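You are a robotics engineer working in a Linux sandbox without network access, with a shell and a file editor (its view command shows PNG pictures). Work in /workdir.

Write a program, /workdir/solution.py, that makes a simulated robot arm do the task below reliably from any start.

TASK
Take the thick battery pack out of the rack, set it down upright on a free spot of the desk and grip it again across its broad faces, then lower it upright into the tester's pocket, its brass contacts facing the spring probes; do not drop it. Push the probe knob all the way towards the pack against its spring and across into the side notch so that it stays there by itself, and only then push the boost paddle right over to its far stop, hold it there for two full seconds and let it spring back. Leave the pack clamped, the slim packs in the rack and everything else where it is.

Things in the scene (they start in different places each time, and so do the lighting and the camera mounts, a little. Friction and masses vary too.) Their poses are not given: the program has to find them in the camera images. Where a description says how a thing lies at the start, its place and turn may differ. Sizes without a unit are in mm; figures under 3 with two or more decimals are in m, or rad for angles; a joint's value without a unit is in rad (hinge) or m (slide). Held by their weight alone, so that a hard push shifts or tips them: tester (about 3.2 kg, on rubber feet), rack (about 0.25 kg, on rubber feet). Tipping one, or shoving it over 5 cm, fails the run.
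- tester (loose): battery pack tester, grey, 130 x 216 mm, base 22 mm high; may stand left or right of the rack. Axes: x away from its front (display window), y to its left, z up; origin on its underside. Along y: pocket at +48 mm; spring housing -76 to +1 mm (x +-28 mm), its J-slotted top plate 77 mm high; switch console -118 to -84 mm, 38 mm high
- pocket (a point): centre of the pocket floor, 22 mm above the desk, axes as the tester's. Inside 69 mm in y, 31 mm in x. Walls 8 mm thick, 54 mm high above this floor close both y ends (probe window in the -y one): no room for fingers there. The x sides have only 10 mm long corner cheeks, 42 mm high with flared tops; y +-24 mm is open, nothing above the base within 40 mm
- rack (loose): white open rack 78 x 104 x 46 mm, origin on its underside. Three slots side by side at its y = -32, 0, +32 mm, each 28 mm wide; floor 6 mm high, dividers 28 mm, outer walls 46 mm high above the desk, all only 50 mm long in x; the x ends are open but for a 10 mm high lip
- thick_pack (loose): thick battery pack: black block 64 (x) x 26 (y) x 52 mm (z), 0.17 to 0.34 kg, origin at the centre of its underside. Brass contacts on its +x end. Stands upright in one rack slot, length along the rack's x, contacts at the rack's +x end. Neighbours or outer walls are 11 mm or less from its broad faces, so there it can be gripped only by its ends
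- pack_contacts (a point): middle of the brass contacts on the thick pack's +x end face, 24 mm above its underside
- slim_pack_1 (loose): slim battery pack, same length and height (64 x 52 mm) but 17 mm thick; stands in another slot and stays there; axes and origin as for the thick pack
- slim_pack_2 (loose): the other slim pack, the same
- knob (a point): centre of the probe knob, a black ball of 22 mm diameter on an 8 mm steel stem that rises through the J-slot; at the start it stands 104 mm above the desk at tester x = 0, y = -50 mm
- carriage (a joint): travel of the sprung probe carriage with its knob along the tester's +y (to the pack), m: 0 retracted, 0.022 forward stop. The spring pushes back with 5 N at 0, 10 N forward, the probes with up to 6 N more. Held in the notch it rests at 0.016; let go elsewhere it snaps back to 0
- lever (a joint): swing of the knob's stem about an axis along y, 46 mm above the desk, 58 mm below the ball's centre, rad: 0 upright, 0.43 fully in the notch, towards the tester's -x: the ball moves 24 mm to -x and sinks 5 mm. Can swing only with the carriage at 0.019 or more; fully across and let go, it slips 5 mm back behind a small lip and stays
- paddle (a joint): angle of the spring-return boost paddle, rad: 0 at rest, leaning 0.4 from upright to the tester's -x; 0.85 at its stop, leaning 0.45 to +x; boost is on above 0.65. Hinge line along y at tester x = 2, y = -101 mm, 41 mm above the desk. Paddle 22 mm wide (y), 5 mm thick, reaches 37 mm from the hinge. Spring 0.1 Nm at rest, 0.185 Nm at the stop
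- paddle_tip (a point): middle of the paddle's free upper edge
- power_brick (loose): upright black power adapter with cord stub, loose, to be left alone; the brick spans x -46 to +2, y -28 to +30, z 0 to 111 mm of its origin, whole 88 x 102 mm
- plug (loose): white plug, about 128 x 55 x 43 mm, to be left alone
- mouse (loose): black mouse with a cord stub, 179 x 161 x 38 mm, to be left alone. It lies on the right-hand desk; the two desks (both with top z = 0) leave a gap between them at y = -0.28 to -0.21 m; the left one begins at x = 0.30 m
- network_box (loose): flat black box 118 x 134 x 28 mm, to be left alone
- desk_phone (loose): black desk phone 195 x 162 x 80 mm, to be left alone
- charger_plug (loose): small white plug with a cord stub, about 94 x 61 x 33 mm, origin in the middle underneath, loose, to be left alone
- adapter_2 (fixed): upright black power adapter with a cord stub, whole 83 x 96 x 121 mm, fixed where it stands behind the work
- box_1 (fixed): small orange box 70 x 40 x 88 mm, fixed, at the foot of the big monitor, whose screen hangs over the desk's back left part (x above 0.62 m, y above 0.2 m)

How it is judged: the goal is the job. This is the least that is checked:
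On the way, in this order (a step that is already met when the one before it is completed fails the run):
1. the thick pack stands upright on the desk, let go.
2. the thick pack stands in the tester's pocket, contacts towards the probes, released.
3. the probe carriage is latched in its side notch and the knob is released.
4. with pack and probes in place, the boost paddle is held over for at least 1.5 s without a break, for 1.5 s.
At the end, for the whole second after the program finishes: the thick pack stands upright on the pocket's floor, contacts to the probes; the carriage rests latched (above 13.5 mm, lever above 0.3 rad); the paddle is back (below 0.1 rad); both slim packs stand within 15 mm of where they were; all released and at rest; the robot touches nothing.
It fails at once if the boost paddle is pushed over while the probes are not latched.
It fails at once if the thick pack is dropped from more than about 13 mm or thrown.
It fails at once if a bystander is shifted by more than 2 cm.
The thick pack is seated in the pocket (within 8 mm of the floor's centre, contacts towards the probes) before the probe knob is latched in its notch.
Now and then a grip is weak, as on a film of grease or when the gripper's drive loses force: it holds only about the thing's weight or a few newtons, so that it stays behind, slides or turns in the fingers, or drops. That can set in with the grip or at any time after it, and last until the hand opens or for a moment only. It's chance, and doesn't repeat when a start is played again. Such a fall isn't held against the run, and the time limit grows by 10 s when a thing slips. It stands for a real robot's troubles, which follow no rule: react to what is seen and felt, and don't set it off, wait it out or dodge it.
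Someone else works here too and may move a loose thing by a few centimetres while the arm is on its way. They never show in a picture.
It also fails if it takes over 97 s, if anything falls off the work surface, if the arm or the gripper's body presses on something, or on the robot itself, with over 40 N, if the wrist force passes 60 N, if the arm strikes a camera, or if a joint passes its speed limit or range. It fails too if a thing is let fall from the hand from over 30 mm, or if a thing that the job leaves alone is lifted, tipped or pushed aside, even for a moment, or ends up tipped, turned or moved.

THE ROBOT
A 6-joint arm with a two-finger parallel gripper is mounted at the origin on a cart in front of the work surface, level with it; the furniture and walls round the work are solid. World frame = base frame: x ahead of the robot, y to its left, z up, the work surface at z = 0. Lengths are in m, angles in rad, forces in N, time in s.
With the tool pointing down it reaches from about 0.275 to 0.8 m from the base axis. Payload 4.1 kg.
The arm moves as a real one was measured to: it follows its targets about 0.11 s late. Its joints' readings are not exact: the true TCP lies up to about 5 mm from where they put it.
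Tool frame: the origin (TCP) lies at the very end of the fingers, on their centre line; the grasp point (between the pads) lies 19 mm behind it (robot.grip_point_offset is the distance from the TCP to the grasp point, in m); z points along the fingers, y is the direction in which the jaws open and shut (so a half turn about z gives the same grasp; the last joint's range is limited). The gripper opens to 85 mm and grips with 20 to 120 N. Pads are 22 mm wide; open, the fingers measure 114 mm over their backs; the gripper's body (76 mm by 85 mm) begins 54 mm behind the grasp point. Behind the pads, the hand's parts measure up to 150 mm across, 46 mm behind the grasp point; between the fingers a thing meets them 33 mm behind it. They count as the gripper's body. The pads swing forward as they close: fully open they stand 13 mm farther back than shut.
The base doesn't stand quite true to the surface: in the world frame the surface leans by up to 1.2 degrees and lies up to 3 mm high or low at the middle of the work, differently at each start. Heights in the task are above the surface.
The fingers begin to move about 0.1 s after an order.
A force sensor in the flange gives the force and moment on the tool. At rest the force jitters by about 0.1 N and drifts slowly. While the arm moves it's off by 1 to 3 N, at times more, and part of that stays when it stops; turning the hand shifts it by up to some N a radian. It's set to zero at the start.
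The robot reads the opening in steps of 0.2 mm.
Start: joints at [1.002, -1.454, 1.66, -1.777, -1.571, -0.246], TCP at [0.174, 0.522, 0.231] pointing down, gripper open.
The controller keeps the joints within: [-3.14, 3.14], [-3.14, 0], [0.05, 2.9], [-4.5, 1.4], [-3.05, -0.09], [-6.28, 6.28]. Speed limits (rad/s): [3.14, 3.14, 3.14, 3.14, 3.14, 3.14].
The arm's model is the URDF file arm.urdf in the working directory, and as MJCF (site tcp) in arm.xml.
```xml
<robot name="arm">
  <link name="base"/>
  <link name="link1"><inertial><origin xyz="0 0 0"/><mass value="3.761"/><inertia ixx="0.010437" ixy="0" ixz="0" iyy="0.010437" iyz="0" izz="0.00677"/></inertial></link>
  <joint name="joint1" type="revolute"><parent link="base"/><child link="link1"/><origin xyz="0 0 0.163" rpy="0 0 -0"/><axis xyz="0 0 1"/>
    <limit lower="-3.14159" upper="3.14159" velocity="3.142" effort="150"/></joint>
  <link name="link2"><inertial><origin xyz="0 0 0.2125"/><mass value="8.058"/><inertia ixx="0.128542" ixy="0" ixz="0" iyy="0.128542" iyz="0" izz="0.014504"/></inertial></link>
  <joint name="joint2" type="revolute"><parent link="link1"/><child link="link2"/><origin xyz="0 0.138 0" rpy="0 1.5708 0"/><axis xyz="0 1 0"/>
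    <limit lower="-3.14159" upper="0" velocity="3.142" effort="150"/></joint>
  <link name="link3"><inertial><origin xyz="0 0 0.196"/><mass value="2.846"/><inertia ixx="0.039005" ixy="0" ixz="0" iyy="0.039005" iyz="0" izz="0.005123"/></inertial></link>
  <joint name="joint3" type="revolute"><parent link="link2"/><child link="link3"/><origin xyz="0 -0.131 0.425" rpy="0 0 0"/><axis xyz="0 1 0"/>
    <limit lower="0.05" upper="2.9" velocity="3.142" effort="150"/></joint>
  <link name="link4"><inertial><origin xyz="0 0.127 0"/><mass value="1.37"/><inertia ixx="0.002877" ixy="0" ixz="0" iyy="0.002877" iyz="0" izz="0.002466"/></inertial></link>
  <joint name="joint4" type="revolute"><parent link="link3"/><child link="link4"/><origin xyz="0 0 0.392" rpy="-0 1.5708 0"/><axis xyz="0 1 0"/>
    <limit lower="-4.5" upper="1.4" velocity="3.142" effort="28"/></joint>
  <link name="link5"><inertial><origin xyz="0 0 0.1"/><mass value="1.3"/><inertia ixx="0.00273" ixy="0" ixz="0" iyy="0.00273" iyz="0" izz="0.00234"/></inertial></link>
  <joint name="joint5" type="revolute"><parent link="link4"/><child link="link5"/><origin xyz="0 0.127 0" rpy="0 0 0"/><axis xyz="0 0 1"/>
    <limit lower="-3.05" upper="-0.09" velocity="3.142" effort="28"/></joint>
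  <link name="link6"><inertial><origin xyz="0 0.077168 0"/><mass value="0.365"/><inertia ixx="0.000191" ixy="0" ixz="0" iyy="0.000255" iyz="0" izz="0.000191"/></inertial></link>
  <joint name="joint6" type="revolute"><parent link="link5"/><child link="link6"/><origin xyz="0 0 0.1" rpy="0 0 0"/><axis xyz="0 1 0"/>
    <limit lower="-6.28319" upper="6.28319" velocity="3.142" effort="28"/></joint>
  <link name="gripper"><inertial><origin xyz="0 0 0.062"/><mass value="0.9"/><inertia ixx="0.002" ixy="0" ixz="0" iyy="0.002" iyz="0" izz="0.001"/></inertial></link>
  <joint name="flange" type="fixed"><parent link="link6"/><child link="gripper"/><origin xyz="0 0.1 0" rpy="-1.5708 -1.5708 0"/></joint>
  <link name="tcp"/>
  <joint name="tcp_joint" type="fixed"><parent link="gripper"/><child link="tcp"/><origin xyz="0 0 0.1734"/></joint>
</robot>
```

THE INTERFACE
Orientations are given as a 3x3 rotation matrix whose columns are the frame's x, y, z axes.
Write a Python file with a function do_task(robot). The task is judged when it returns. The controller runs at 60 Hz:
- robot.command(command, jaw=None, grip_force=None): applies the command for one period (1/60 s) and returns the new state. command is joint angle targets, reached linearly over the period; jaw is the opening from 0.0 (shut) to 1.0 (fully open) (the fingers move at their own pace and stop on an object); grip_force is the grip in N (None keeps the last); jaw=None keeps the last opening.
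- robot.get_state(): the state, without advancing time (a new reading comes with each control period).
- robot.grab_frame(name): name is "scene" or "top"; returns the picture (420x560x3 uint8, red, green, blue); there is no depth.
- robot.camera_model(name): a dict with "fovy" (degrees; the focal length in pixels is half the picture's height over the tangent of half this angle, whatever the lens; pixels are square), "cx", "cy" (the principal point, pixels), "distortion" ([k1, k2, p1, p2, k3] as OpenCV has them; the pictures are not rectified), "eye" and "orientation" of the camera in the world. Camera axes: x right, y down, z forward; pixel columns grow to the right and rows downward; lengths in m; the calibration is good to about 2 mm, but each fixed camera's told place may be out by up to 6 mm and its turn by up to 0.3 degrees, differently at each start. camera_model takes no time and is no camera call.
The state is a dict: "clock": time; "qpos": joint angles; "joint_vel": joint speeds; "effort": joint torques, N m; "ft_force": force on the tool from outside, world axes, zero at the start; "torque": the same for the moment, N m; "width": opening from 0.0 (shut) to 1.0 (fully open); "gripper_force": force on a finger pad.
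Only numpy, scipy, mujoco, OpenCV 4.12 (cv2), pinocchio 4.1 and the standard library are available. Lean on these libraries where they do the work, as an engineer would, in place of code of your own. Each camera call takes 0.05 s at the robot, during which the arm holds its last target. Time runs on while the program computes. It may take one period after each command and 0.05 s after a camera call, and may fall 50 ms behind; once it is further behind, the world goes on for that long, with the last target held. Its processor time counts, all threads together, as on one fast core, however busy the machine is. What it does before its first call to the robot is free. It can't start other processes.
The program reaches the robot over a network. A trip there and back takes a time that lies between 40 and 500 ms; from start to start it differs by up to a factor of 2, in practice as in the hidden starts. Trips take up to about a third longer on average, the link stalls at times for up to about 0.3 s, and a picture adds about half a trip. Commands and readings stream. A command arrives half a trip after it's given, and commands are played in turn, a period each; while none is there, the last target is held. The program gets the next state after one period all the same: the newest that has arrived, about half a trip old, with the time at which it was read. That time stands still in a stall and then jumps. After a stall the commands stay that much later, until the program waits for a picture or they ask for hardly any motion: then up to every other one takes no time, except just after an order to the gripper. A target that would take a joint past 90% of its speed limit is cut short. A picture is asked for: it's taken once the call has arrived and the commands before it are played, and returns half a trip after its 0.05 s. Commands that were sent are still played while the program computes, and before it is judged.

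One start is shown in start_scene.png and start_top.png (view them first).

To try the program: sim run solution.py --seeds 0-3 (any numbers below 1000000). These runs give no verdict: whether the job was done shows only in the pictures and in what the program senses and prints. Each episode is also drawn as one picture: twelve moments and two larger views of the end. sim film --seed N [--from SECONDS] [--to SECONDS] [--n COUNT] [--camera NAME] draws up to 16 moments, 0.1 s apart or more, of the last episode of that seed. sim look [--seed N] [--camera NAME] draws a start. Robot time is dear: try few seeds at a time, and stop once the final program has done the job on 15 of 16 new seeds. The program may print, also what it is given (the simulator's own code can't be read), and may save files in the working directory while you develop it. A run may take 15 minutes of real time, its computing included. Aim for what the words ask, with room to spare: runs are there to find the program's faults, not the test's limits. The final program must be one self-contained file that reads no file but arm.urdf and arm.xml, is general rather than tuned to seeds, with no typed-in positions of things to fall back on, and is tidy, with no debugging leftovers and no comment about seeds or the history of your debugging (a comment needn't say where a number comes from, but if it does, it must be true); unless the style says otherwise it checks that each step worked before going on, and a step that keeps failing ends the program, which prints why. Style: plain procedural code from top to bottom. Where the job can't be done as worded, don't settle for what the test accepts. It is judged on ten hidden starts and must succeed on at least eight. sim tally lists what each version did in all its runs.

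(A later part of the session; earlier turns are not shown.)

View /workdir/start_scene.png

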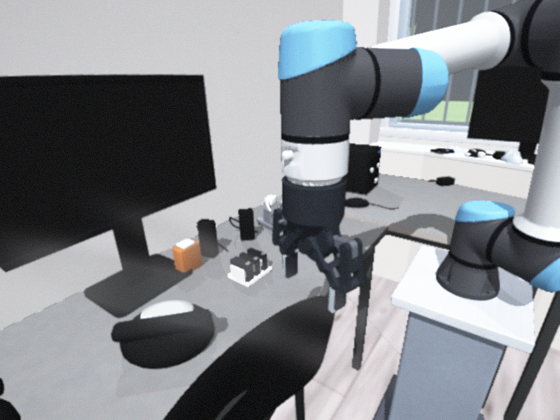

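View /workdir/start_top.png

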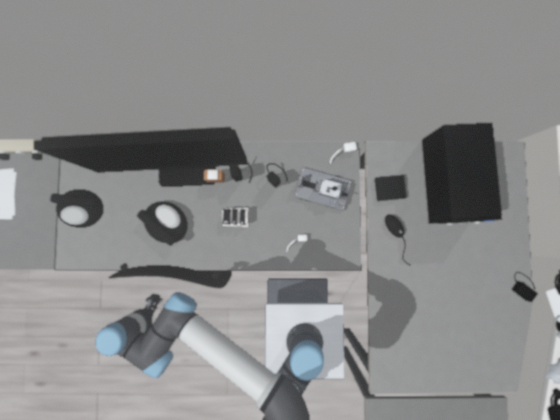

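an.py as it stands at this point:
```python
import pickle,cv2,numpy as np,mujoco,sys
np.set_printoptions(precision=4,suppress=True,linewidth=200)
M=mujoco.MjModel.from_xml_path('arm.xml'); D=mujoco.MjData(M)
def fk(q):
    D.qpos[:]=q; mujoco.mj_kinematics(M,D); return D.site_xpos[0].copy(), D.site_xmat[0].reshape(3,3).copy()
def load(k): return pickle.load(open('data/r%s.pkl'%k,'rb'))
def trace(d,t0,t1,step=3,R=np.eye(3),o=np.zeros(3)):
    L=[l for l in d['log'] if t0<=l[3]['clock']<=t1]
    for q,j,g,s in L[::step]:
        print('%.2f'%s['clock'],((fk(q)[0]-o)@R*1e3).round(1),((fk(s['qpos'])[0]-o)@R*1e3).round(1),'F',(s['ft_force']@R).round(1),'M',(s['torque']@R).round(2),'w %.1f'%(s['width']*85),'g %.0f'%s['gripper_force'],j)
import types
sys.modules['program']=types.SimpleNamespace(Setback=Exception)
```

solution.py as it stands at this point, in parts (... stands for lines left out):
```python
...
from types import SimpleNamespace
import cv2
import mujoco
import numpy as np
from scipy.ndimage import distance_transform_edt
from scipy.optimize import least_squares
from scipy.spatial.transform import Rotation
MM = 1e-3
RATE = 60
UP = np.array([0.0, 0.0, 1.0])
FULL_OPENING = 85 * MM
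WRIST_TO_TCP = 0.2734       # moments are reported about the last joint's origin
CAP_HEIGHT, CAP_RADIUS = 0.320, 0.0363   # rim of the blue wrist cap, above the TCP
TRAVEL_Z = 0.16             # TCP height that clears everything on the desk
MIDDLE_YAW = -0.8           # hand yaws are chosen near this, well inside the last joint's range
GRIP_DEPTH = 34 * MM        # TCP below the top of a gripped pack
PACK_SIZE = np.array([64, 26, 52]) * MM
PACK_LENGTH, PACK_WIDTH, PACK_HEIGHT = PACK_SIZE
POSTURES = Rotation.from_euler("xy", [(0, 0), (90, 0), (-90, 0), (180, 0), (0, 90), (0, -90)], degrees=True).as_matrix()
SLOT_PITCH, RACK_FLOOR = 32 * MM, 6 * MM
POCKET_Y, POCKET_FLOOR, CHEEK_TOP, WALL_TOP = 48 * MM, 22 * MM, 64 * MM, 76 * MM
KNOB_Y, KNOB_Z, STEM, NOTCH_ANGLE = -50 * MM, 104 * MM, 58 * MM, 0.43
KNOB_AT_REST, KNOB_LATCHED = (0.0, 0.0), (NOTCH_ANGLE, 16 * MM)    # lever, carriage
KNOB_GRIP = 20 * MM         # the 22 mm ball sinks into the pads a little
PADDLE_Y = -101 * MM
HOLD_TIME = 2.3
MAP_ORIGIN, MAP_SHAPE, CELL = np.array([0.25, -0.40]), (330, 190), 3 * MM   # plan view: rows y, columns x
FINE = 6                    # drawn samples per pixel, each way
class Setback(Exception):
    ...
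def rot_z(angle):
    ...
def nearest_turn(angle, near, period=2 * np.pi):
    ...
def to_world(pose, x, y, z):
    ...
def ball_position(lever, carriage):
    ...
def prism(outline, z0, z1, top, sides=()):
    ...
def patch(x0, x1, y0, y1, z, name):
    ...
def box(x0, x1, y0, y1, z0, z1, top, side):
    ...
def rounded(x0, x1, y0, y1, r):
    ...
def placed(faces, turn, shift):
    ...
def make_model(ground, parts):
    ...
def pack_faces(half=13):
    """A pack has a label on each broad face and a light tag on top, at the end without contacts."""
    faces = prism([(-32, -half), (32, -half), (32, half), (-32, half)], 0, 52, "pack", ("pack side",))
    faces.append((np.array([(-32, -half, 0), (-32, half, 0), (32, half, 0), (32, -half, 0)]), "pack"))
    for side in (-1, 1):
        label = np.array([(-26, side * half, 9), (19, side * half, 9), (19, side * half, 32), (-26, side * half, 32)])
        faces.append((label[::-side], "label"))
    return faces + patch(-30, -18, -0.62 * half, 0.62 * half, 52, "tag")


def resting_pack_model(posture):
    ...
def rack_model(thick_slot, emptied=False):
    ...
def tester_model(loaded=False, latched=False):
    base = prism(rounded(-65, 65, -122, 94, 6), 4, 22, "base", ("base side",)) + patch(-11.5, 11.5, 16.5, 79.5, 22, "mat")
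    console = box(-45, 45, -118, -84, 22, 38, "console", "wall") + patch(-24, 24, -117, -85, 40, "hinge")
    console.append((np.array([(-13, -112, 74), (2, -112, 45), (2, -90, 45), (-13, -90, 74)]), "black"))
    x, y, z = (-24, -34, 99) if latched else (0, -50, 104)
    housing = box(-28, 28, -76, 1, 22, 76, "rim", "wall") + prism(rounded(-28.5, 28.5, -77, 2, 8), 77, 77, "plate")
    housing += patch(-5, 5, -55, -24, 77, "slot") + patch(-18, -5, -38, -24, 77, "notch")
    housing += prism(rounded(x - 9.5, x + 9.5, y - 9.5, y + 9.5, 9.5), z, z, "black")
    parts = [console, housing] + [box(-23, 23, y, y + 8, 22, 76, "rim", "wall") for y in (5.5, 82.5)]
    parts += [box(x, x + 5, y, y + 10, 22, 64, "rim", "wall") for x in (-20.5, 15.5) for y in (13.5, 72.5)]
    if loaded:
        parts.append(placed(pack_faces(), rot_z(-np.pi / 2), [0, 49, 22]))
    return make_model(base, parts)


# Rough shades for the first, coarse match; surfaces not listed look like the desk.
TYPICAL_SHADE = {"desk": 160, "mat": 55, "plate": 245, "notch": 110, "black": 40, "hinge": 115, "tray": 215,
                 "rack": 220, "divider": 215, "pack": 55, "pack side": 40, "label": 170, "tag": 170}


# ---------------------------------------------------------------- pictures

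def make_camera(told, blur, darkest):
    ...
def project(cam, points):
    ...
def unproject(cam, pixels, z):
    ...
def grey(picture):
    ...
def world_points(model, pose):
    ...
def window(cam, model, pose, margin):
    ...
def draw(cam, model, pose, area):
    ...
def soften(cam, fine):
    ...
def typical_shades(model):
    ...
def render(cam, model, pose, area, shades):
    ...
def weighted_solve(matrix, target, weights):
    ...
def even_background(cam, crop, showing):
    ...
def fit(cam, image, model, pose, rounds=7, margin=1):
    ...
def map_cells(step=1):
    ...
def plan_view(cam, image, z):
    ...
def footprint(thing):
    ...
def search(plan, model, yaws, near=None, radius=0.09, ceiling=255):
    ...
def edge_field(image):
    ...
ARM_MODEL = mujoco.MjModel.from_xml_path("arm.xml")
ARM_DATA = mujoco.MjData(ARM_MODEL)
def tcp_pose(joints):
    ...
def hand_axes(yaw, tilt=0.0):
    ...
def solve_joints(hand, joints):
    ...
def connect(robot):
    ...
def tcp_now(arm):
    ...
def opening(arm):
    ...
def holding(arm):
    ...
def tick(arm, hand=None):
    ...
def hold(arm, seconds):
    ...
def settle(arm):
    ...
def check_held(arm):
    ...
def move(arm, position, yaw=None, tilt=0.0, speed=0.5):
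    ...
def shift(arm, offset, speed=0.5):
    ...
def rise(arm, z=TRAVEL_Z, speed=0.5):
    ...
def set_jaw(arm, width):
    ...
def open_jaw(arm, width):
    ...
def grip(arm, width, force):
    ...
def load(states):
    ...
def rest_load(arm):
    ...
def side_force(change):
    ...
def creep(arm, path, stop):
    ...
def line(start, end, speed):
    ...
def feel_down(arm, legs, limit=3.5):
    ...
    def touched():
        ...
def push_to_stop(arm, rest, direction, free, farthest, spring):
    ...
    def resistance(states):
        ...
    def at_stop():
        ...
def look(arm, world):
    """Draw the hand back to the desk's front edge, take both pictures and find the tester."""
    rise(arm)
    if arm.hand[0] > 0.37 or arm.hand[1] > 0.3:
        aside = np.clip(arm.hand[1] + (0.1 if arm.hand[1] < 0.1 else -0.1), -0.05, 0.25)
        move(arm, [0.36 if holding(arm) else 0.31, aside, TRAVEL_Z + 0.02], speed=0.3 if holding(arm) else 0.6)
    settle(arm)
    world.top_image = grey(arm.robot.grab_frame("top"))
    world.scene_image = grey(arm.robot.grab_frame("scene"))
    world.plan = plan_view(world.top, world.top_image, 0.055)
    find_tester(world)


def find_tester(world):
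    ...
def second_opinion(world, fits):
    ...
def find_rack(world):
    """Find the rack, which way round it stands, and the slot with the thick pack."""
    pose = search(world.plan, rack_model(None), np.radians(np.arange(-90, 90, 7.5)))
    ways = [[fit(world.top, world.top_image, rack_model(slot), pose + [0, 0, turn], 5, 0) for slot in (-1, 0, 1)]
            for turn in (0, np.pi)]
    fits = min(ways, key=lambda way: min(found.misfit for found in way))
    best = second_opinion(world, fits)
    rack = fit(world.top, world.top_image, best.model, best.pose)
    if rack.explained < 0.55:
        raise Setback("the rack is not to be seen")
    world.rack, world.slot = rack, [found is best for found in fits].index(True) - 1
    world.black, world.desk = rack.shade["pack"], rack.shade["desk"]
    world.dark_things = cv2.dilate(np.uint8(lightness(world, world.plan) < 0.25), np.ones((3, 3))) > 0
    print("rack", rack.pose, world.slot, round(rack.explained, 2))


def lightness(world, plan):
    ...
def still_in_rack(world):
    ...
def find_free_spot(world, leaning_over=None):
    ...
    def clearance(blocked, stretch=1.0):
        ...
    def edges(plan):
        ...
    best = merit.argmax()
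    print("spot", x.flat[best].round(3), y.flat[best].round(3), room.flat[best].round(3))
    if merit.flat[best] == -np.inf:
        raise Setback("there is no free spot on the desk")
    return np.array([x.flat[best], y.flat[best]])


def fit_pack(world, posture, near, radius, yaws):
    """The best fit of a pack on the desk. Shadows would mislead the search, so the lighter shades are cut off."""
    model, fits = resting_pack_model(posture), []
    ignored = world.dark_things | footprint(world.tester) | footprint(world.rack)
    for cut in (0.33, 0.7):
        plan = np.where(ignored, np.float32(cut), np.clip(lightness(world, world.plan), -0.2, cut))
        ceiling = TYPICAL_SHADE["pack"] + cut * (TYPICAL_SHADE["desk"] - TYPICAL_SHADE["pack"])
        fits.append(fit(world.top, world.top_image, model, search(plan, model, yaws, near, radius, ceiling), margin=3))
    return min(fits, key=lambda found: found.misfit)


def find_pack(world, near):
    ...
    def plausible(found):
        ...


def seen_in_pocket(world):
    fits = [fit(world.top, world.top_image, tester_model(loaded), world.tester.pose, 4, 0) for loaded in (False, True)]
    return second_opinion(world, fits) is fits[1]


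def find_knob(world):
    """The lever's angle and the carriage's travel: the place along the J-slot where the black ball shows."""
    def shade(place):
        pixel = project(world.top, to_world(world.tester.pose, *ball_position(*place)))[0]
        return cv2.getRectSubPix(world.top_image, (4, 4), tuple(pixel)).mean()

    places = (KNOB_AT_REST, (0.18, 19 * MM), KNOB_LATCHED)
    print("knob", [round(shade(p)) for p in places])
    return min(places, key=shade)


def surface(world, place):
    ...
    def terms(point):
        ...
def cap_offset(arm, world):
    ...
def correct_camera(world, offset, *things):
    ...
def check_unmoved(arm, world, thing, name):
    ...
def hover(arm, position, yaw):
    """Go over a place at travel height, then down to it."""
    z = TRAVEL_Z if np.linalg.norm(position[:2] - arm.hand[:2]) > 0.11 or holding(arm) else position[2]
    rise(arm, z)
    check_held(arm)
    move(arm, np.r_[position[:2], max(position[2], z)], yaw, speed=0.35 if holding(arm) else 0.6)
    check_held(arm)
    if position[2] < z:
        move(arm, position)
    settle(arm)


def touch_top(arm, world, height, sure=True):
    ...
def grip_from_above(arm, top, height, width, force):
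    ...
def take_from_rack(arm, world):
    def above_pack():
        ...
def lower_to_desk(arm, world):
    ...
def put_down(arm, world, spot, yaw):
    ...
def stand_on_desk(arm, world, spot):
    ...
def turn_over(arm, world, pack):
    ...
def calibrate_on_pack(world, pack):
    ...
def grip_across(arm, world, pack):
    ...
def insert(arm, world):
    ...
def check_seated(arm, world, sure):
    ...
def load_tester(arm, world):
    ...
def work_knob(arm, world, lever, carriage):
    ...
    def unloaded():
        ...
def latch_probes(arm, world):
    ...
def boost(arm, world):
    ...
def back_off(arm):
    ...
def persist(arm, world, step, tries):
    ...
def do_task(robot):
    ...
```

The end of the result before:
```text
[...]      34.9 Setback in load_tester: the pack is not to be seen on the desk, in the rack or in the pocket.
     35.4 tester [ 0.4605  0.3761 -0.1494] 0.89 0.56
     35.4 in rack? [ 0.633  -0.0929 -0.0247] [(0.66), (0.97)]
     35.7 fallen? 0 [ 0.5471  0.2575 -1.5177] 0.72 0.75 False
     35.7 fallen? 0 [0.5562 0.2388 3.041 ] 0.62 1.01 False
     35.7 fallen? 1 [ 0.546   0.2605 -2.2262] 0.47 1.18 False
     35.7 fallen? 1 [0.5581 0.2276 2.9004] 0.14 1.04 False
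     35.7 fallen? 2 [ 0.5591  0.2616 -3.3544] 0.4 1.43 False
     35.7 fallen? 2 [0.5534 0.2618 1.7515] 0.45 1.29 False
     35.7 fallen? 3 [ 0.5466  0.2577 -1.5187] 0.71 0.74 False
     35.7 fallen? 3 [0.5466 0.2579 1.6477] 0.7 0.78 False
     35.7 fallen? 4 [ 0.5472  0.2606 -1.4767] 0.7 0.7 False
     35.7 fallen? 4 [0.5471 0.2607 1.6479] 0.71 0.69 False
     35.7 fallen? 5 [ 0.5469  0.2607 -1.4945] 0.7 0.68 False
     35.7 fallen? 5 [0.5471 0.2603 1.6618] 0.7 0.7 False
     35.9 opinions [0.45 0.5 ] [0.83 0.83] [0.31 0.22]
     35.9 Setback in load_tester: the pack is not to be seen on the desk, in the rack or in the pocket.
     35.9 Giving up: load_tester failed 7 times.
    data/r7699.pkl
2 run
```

```bash
cd /workdir; sim film --seed 4 --from 24 --to 27 --n 4 --camera top; sim film --seed 5 --from 26.6 --to 30 --n 4 --camera top; python - <<'E'
from an import *
import glob
d=load(7699); a=[x for x in d['shots'] if x[0]=='top'][-1][1][150:270,180:340]; b=[x for x in d['shots'] if x[0]=='scene'][-1][1][190:310,170:330]
cv2.imwrite('t.png',cv2.resize(np.hstack([a,b]),None,fx=4,fy=4,interpolation=cv2.INTER_CUBIC)[...,::-1])
E
ls -t pics | head -4
```

View /workdir/t.png

```text
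picture: /workdir/pics/part_1_4.png
picture: /workdir/pics/part_2_5.png
part_2_5.png
part_1_4.png
film_41_5.png
film_41_4.png
```

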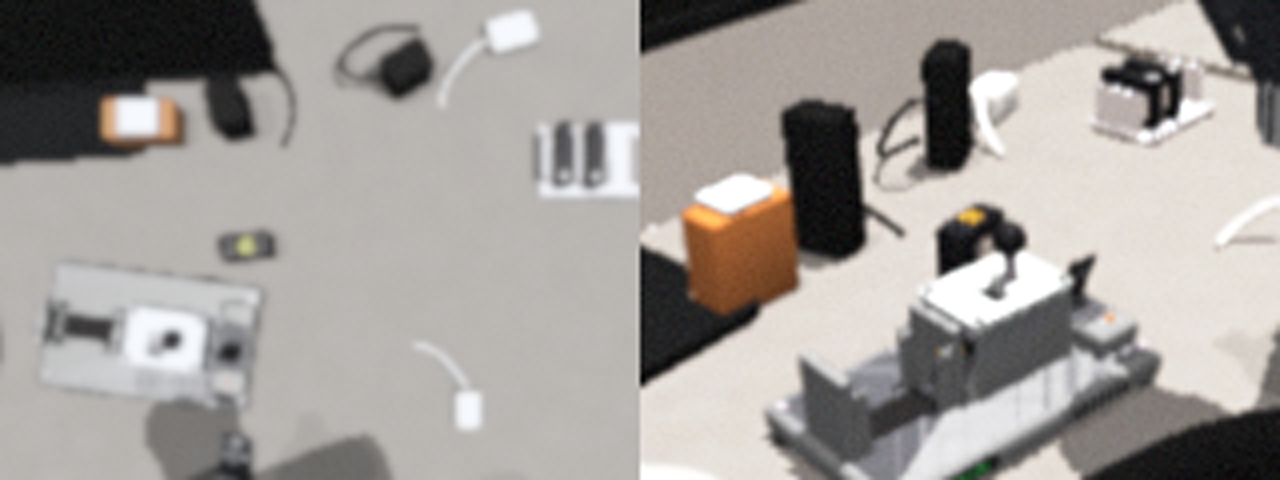

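View /workdir/pics/part_1_4.png

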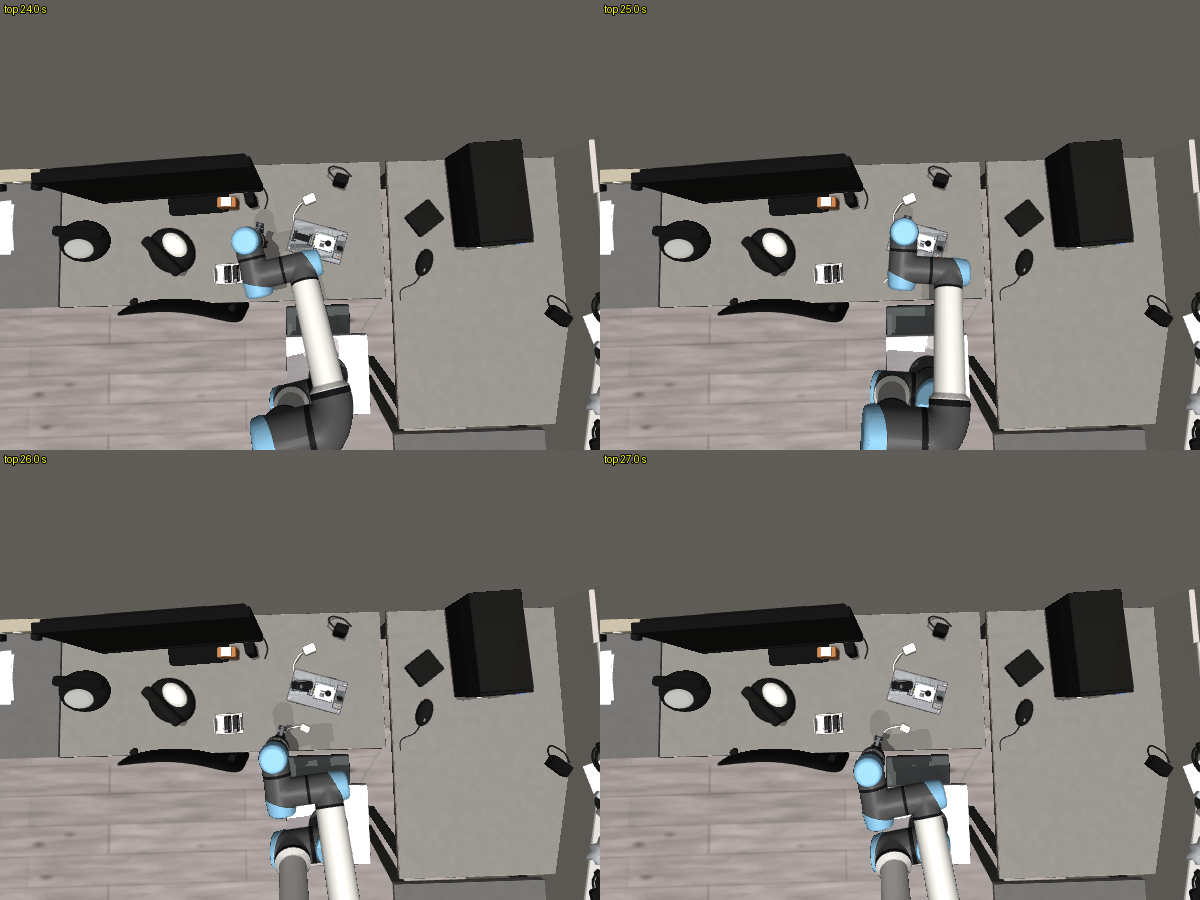

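```bash
cd /workdir; python - <<'E'
s=open('solution.py').read()
def rep(a,b):
    global s
    assert s.count(a)==1,(s.count(a),a)
    s=s.replace(a,b)
def between(a,b,new):
    global s
    i=s.index(a); j=s.index(b,i) if b else len(s)
    s=s[:i]+new+s[j:]
rep('''    for side in (-1, 1):
        label''','''    faces.append((np.array([(32, -0.55 * half, 17), (32, 0.55 * half, 17), (32, 0.55 * half, 31), (32, -0.55 * half, 31)]), "brass"))
    for side in (-1, 1):
        label''')
rep('"label": 170, "tag": 170}','"label": 180, "tag": 170, "brass": 170}')
rep('''    world.dark_things = cv2.dilate(np.uint8(lightness(world, world.plan) < 0.25), np.ones((3, 3))) > 0
''','''    world.first_image = world.top_image
''')
between('def fit_pack','def find_knob','''def fit_pack(world, posture, near, radius, yaws, taken):
    """The best fit of a pack on the desk. Shadows would mislead the search, so the lighter shades are cut off."""
    model, fits = resting_pack_model(posture), []
    for cut in (0.33, 0.7):
        plan = np.where(taken, np.float32(cut), np.clip(lightness(world, world.plan), -0.2, cut))
        ceiling = TYPICAL_SHADE["pack"] + cut * (TYPICAL_SHADE["desk"] - TYPICAL_SHADE["pack"])
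        fits.append(fit(world.top, world.top_image, model, search(plan, model, yaws, near, radius, ceiling), margin=3))
    return min(fits, key=lambda found: found.misfit)


def shows_tag(world, found):
    return lightness(world, found.shade["tag"]) > lightness(world, found.shade["pack"]) + 0.3


def find_pack(world, near):
    """The pack on the desk, or None. It is looked for standing as it was put down, else in any posture."""
    black_things = lightness(world, plan_view(world.top, world.first_image, 0.055)) < 0.2
    taken = (distance_transform_edt(~black_things) < 3) | footprint(world.tester) | footprint(world.rack)

    def plausible(found, least):
        return (found.explained > least and lightness(world, found.shade["pack"]) < 0.5
                and taken[footprint(found)].mean() < 0.3 and (found.model.posture[2, 2] < 0.5 or shows_tag(world, found)))

    if world.put_at is not None:
        found = fit_pack(world, POSTURES[0], world.put_at, 0.06, world.put_at[2] + np.radians(np.arange(-40, 41, 8)), taken)
        print("pack", found.pose, round(found.explained, 2), round(found.misfit, 2), {k: round(v) for k, v in found.shade.items()})
        if plausible(found, 0.87):
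            return found
        world.put_at = None
    fits = [fit_pack(world, posture, near, 0.13, np.radians(np.arange(start, start + 180, 12)), taken)
            for posture in POSTURES for start in (-180, 0)]
    for i, found in enumerate(fits):
        if found.explained > 0.7: print("fallen?", i // 2, found.pose, round(found.explained, 2), round(found.misfit, 2), plausible(found, 0.8))
    fits = [found for found in fits if plausible(found, 0.8)]
    return second_opinion(world, fits) if fits else None


def seen_in_pocket(world):
    """Whether the pack's tag shows where it does when the pack stands in the pocket the right way round."""
    return shows_tag(world, fit(world.top, world.top_image, tester_model(loaded=True), world.tester.pose))


''')
rep('''    """Go over a place at travel height, then down to it."""
''','''    """Go over a place, at travel height if it is far or something is carried, then down to it."""
    if position[0] > 0.62 and position[1] > 0.16:
        raise Setback("the monitor hangs over that place")
''')
rep("np.clip(arm.hand[1] + (0.1 if arm.hand[1] < 0.1 else -0.1), -0.05, 0.25)","np.clip(arm.hand[1] + (0.1 if arm.hand[1] < 0.2 else -0.22 if holding(arm) else -0.1), -0.05, 0.3)")
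open('solution.py','w').write(s)
E
cat > t9.py <<'E'
import solution as S, pickle
from an import *
from types import SimpleNamespace as NS
d=pickle.load(open('data/p01.pkl','rb')); t=S.make_camera(d['cams']['top'],1,.5); c=S.make_camera(d['cams']['scene'],1,.5)
for a,b in(((246,163),(229,178)),((233,133),(219,58))):
    print(min(((np.linalg.norm(S.unproject(t,a,z)-S.unproject(c,b,z)),z,S.unproject(t,a,z)) for z in np.arange(.05,.8,.003)),key=lambda x:x[0]))
def W(k):
    d=load(k); w=NS(top=S.make_camera(d['cams']['top'],1.,.56),scene=S.make_camera(d['cams']['scene'],.7,0),tester=None,loaded=False,latched=False,put_at=None)
    looks=[(a[1],b[1]) for a,b in zip(d['shots'],d['shots'][1:]) if a[0]=='top' and b[0]=='scene' and S.tcp_pose(a[2]['qpos'])[0][2]>.17]
    def use(j): w.top_image,w.scene_image=map(S.grey,looks[j]); w.plan=S.plan_view(w.top,w.top_image,.055); S.find_tester(w)
    use(0); S.find_rack(w); return w,use
if __name__=='__main__':
  w,use=W(7699); use(-1); S.still_in_rack(w); f=S.find_pack(w,np.array([.52,.22])); print(f.pose,f.model.posture)
  S.print=lambda *a:None
  for k in(71352,69957,67647,48876):
    w,use=W(k); r=[]
    for j in(0,-1):
        use(j); f=S.fit(w.top,w.top_image,S.tester_model(True),w.tester.pose); r.append(S.lightness(w,f.shade['tag'])-S.lightness(w,f.shade['pack']))
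    print(k,r)
E
python t9.py | sed 's/np.float..//g'
```

```text
((0.009658249346102753), (0.19400000000000012), array([[0.6902, 0.223 , 0.194 ]]))
((0.0177004753975347), (0.5210000000000005), array([[0.7162, 0.2245, 0.521 ]]))
tester [ 0.4587  0.3793 -0.1487] 0.88 0.58
opinions [0.54 0.71 1.02] [0.73 0.78 0.88] [0.83 0.79 0.77]
rack [ 0.6313 -0.0898 -0.0431] -1 0.93
tester [ 0.4588  0.3794 -0.1491] 0.89 0.56
in rack? [ 0.6313 -0.0895 -0.0253] [(0.66), (0.96)]
fallen? 3 [ 0.5451  0.2611 -1.5178] 0.71 0.74 False
fallen? 3 [0.545  0.2612 1.6474] 0.7 0.77 False
fallen? 4 [ 0.5455  0.2639 -1.4752] 0.7 0.7 False
fallen? 4 [0.5455 0.264  1.6472] 0.71 0.69 False
fallen? 5 [ 0.5449  0.2638 -1.4947] 0.96 0.32 True
fallen? 5 [0.5448 0.2611 1.6533] 0.93 0.47 True
opinions [0.32 0.47] [1.62 1.66] [0.46 0.5 ]
[ 0.5449  0.2638 -1.4947] [[ 0. -0. -1.]
 [ 0.  1. -0.]
 [ 1.  0.  0.]]
71352 [(0.21510403), (1.0580232)]
69957 [(0.4794733), (2.0320845)]
67647 [(0.8512436), (1.2820954)]
48876 [(-0.39585817), (1.3818468)]
```

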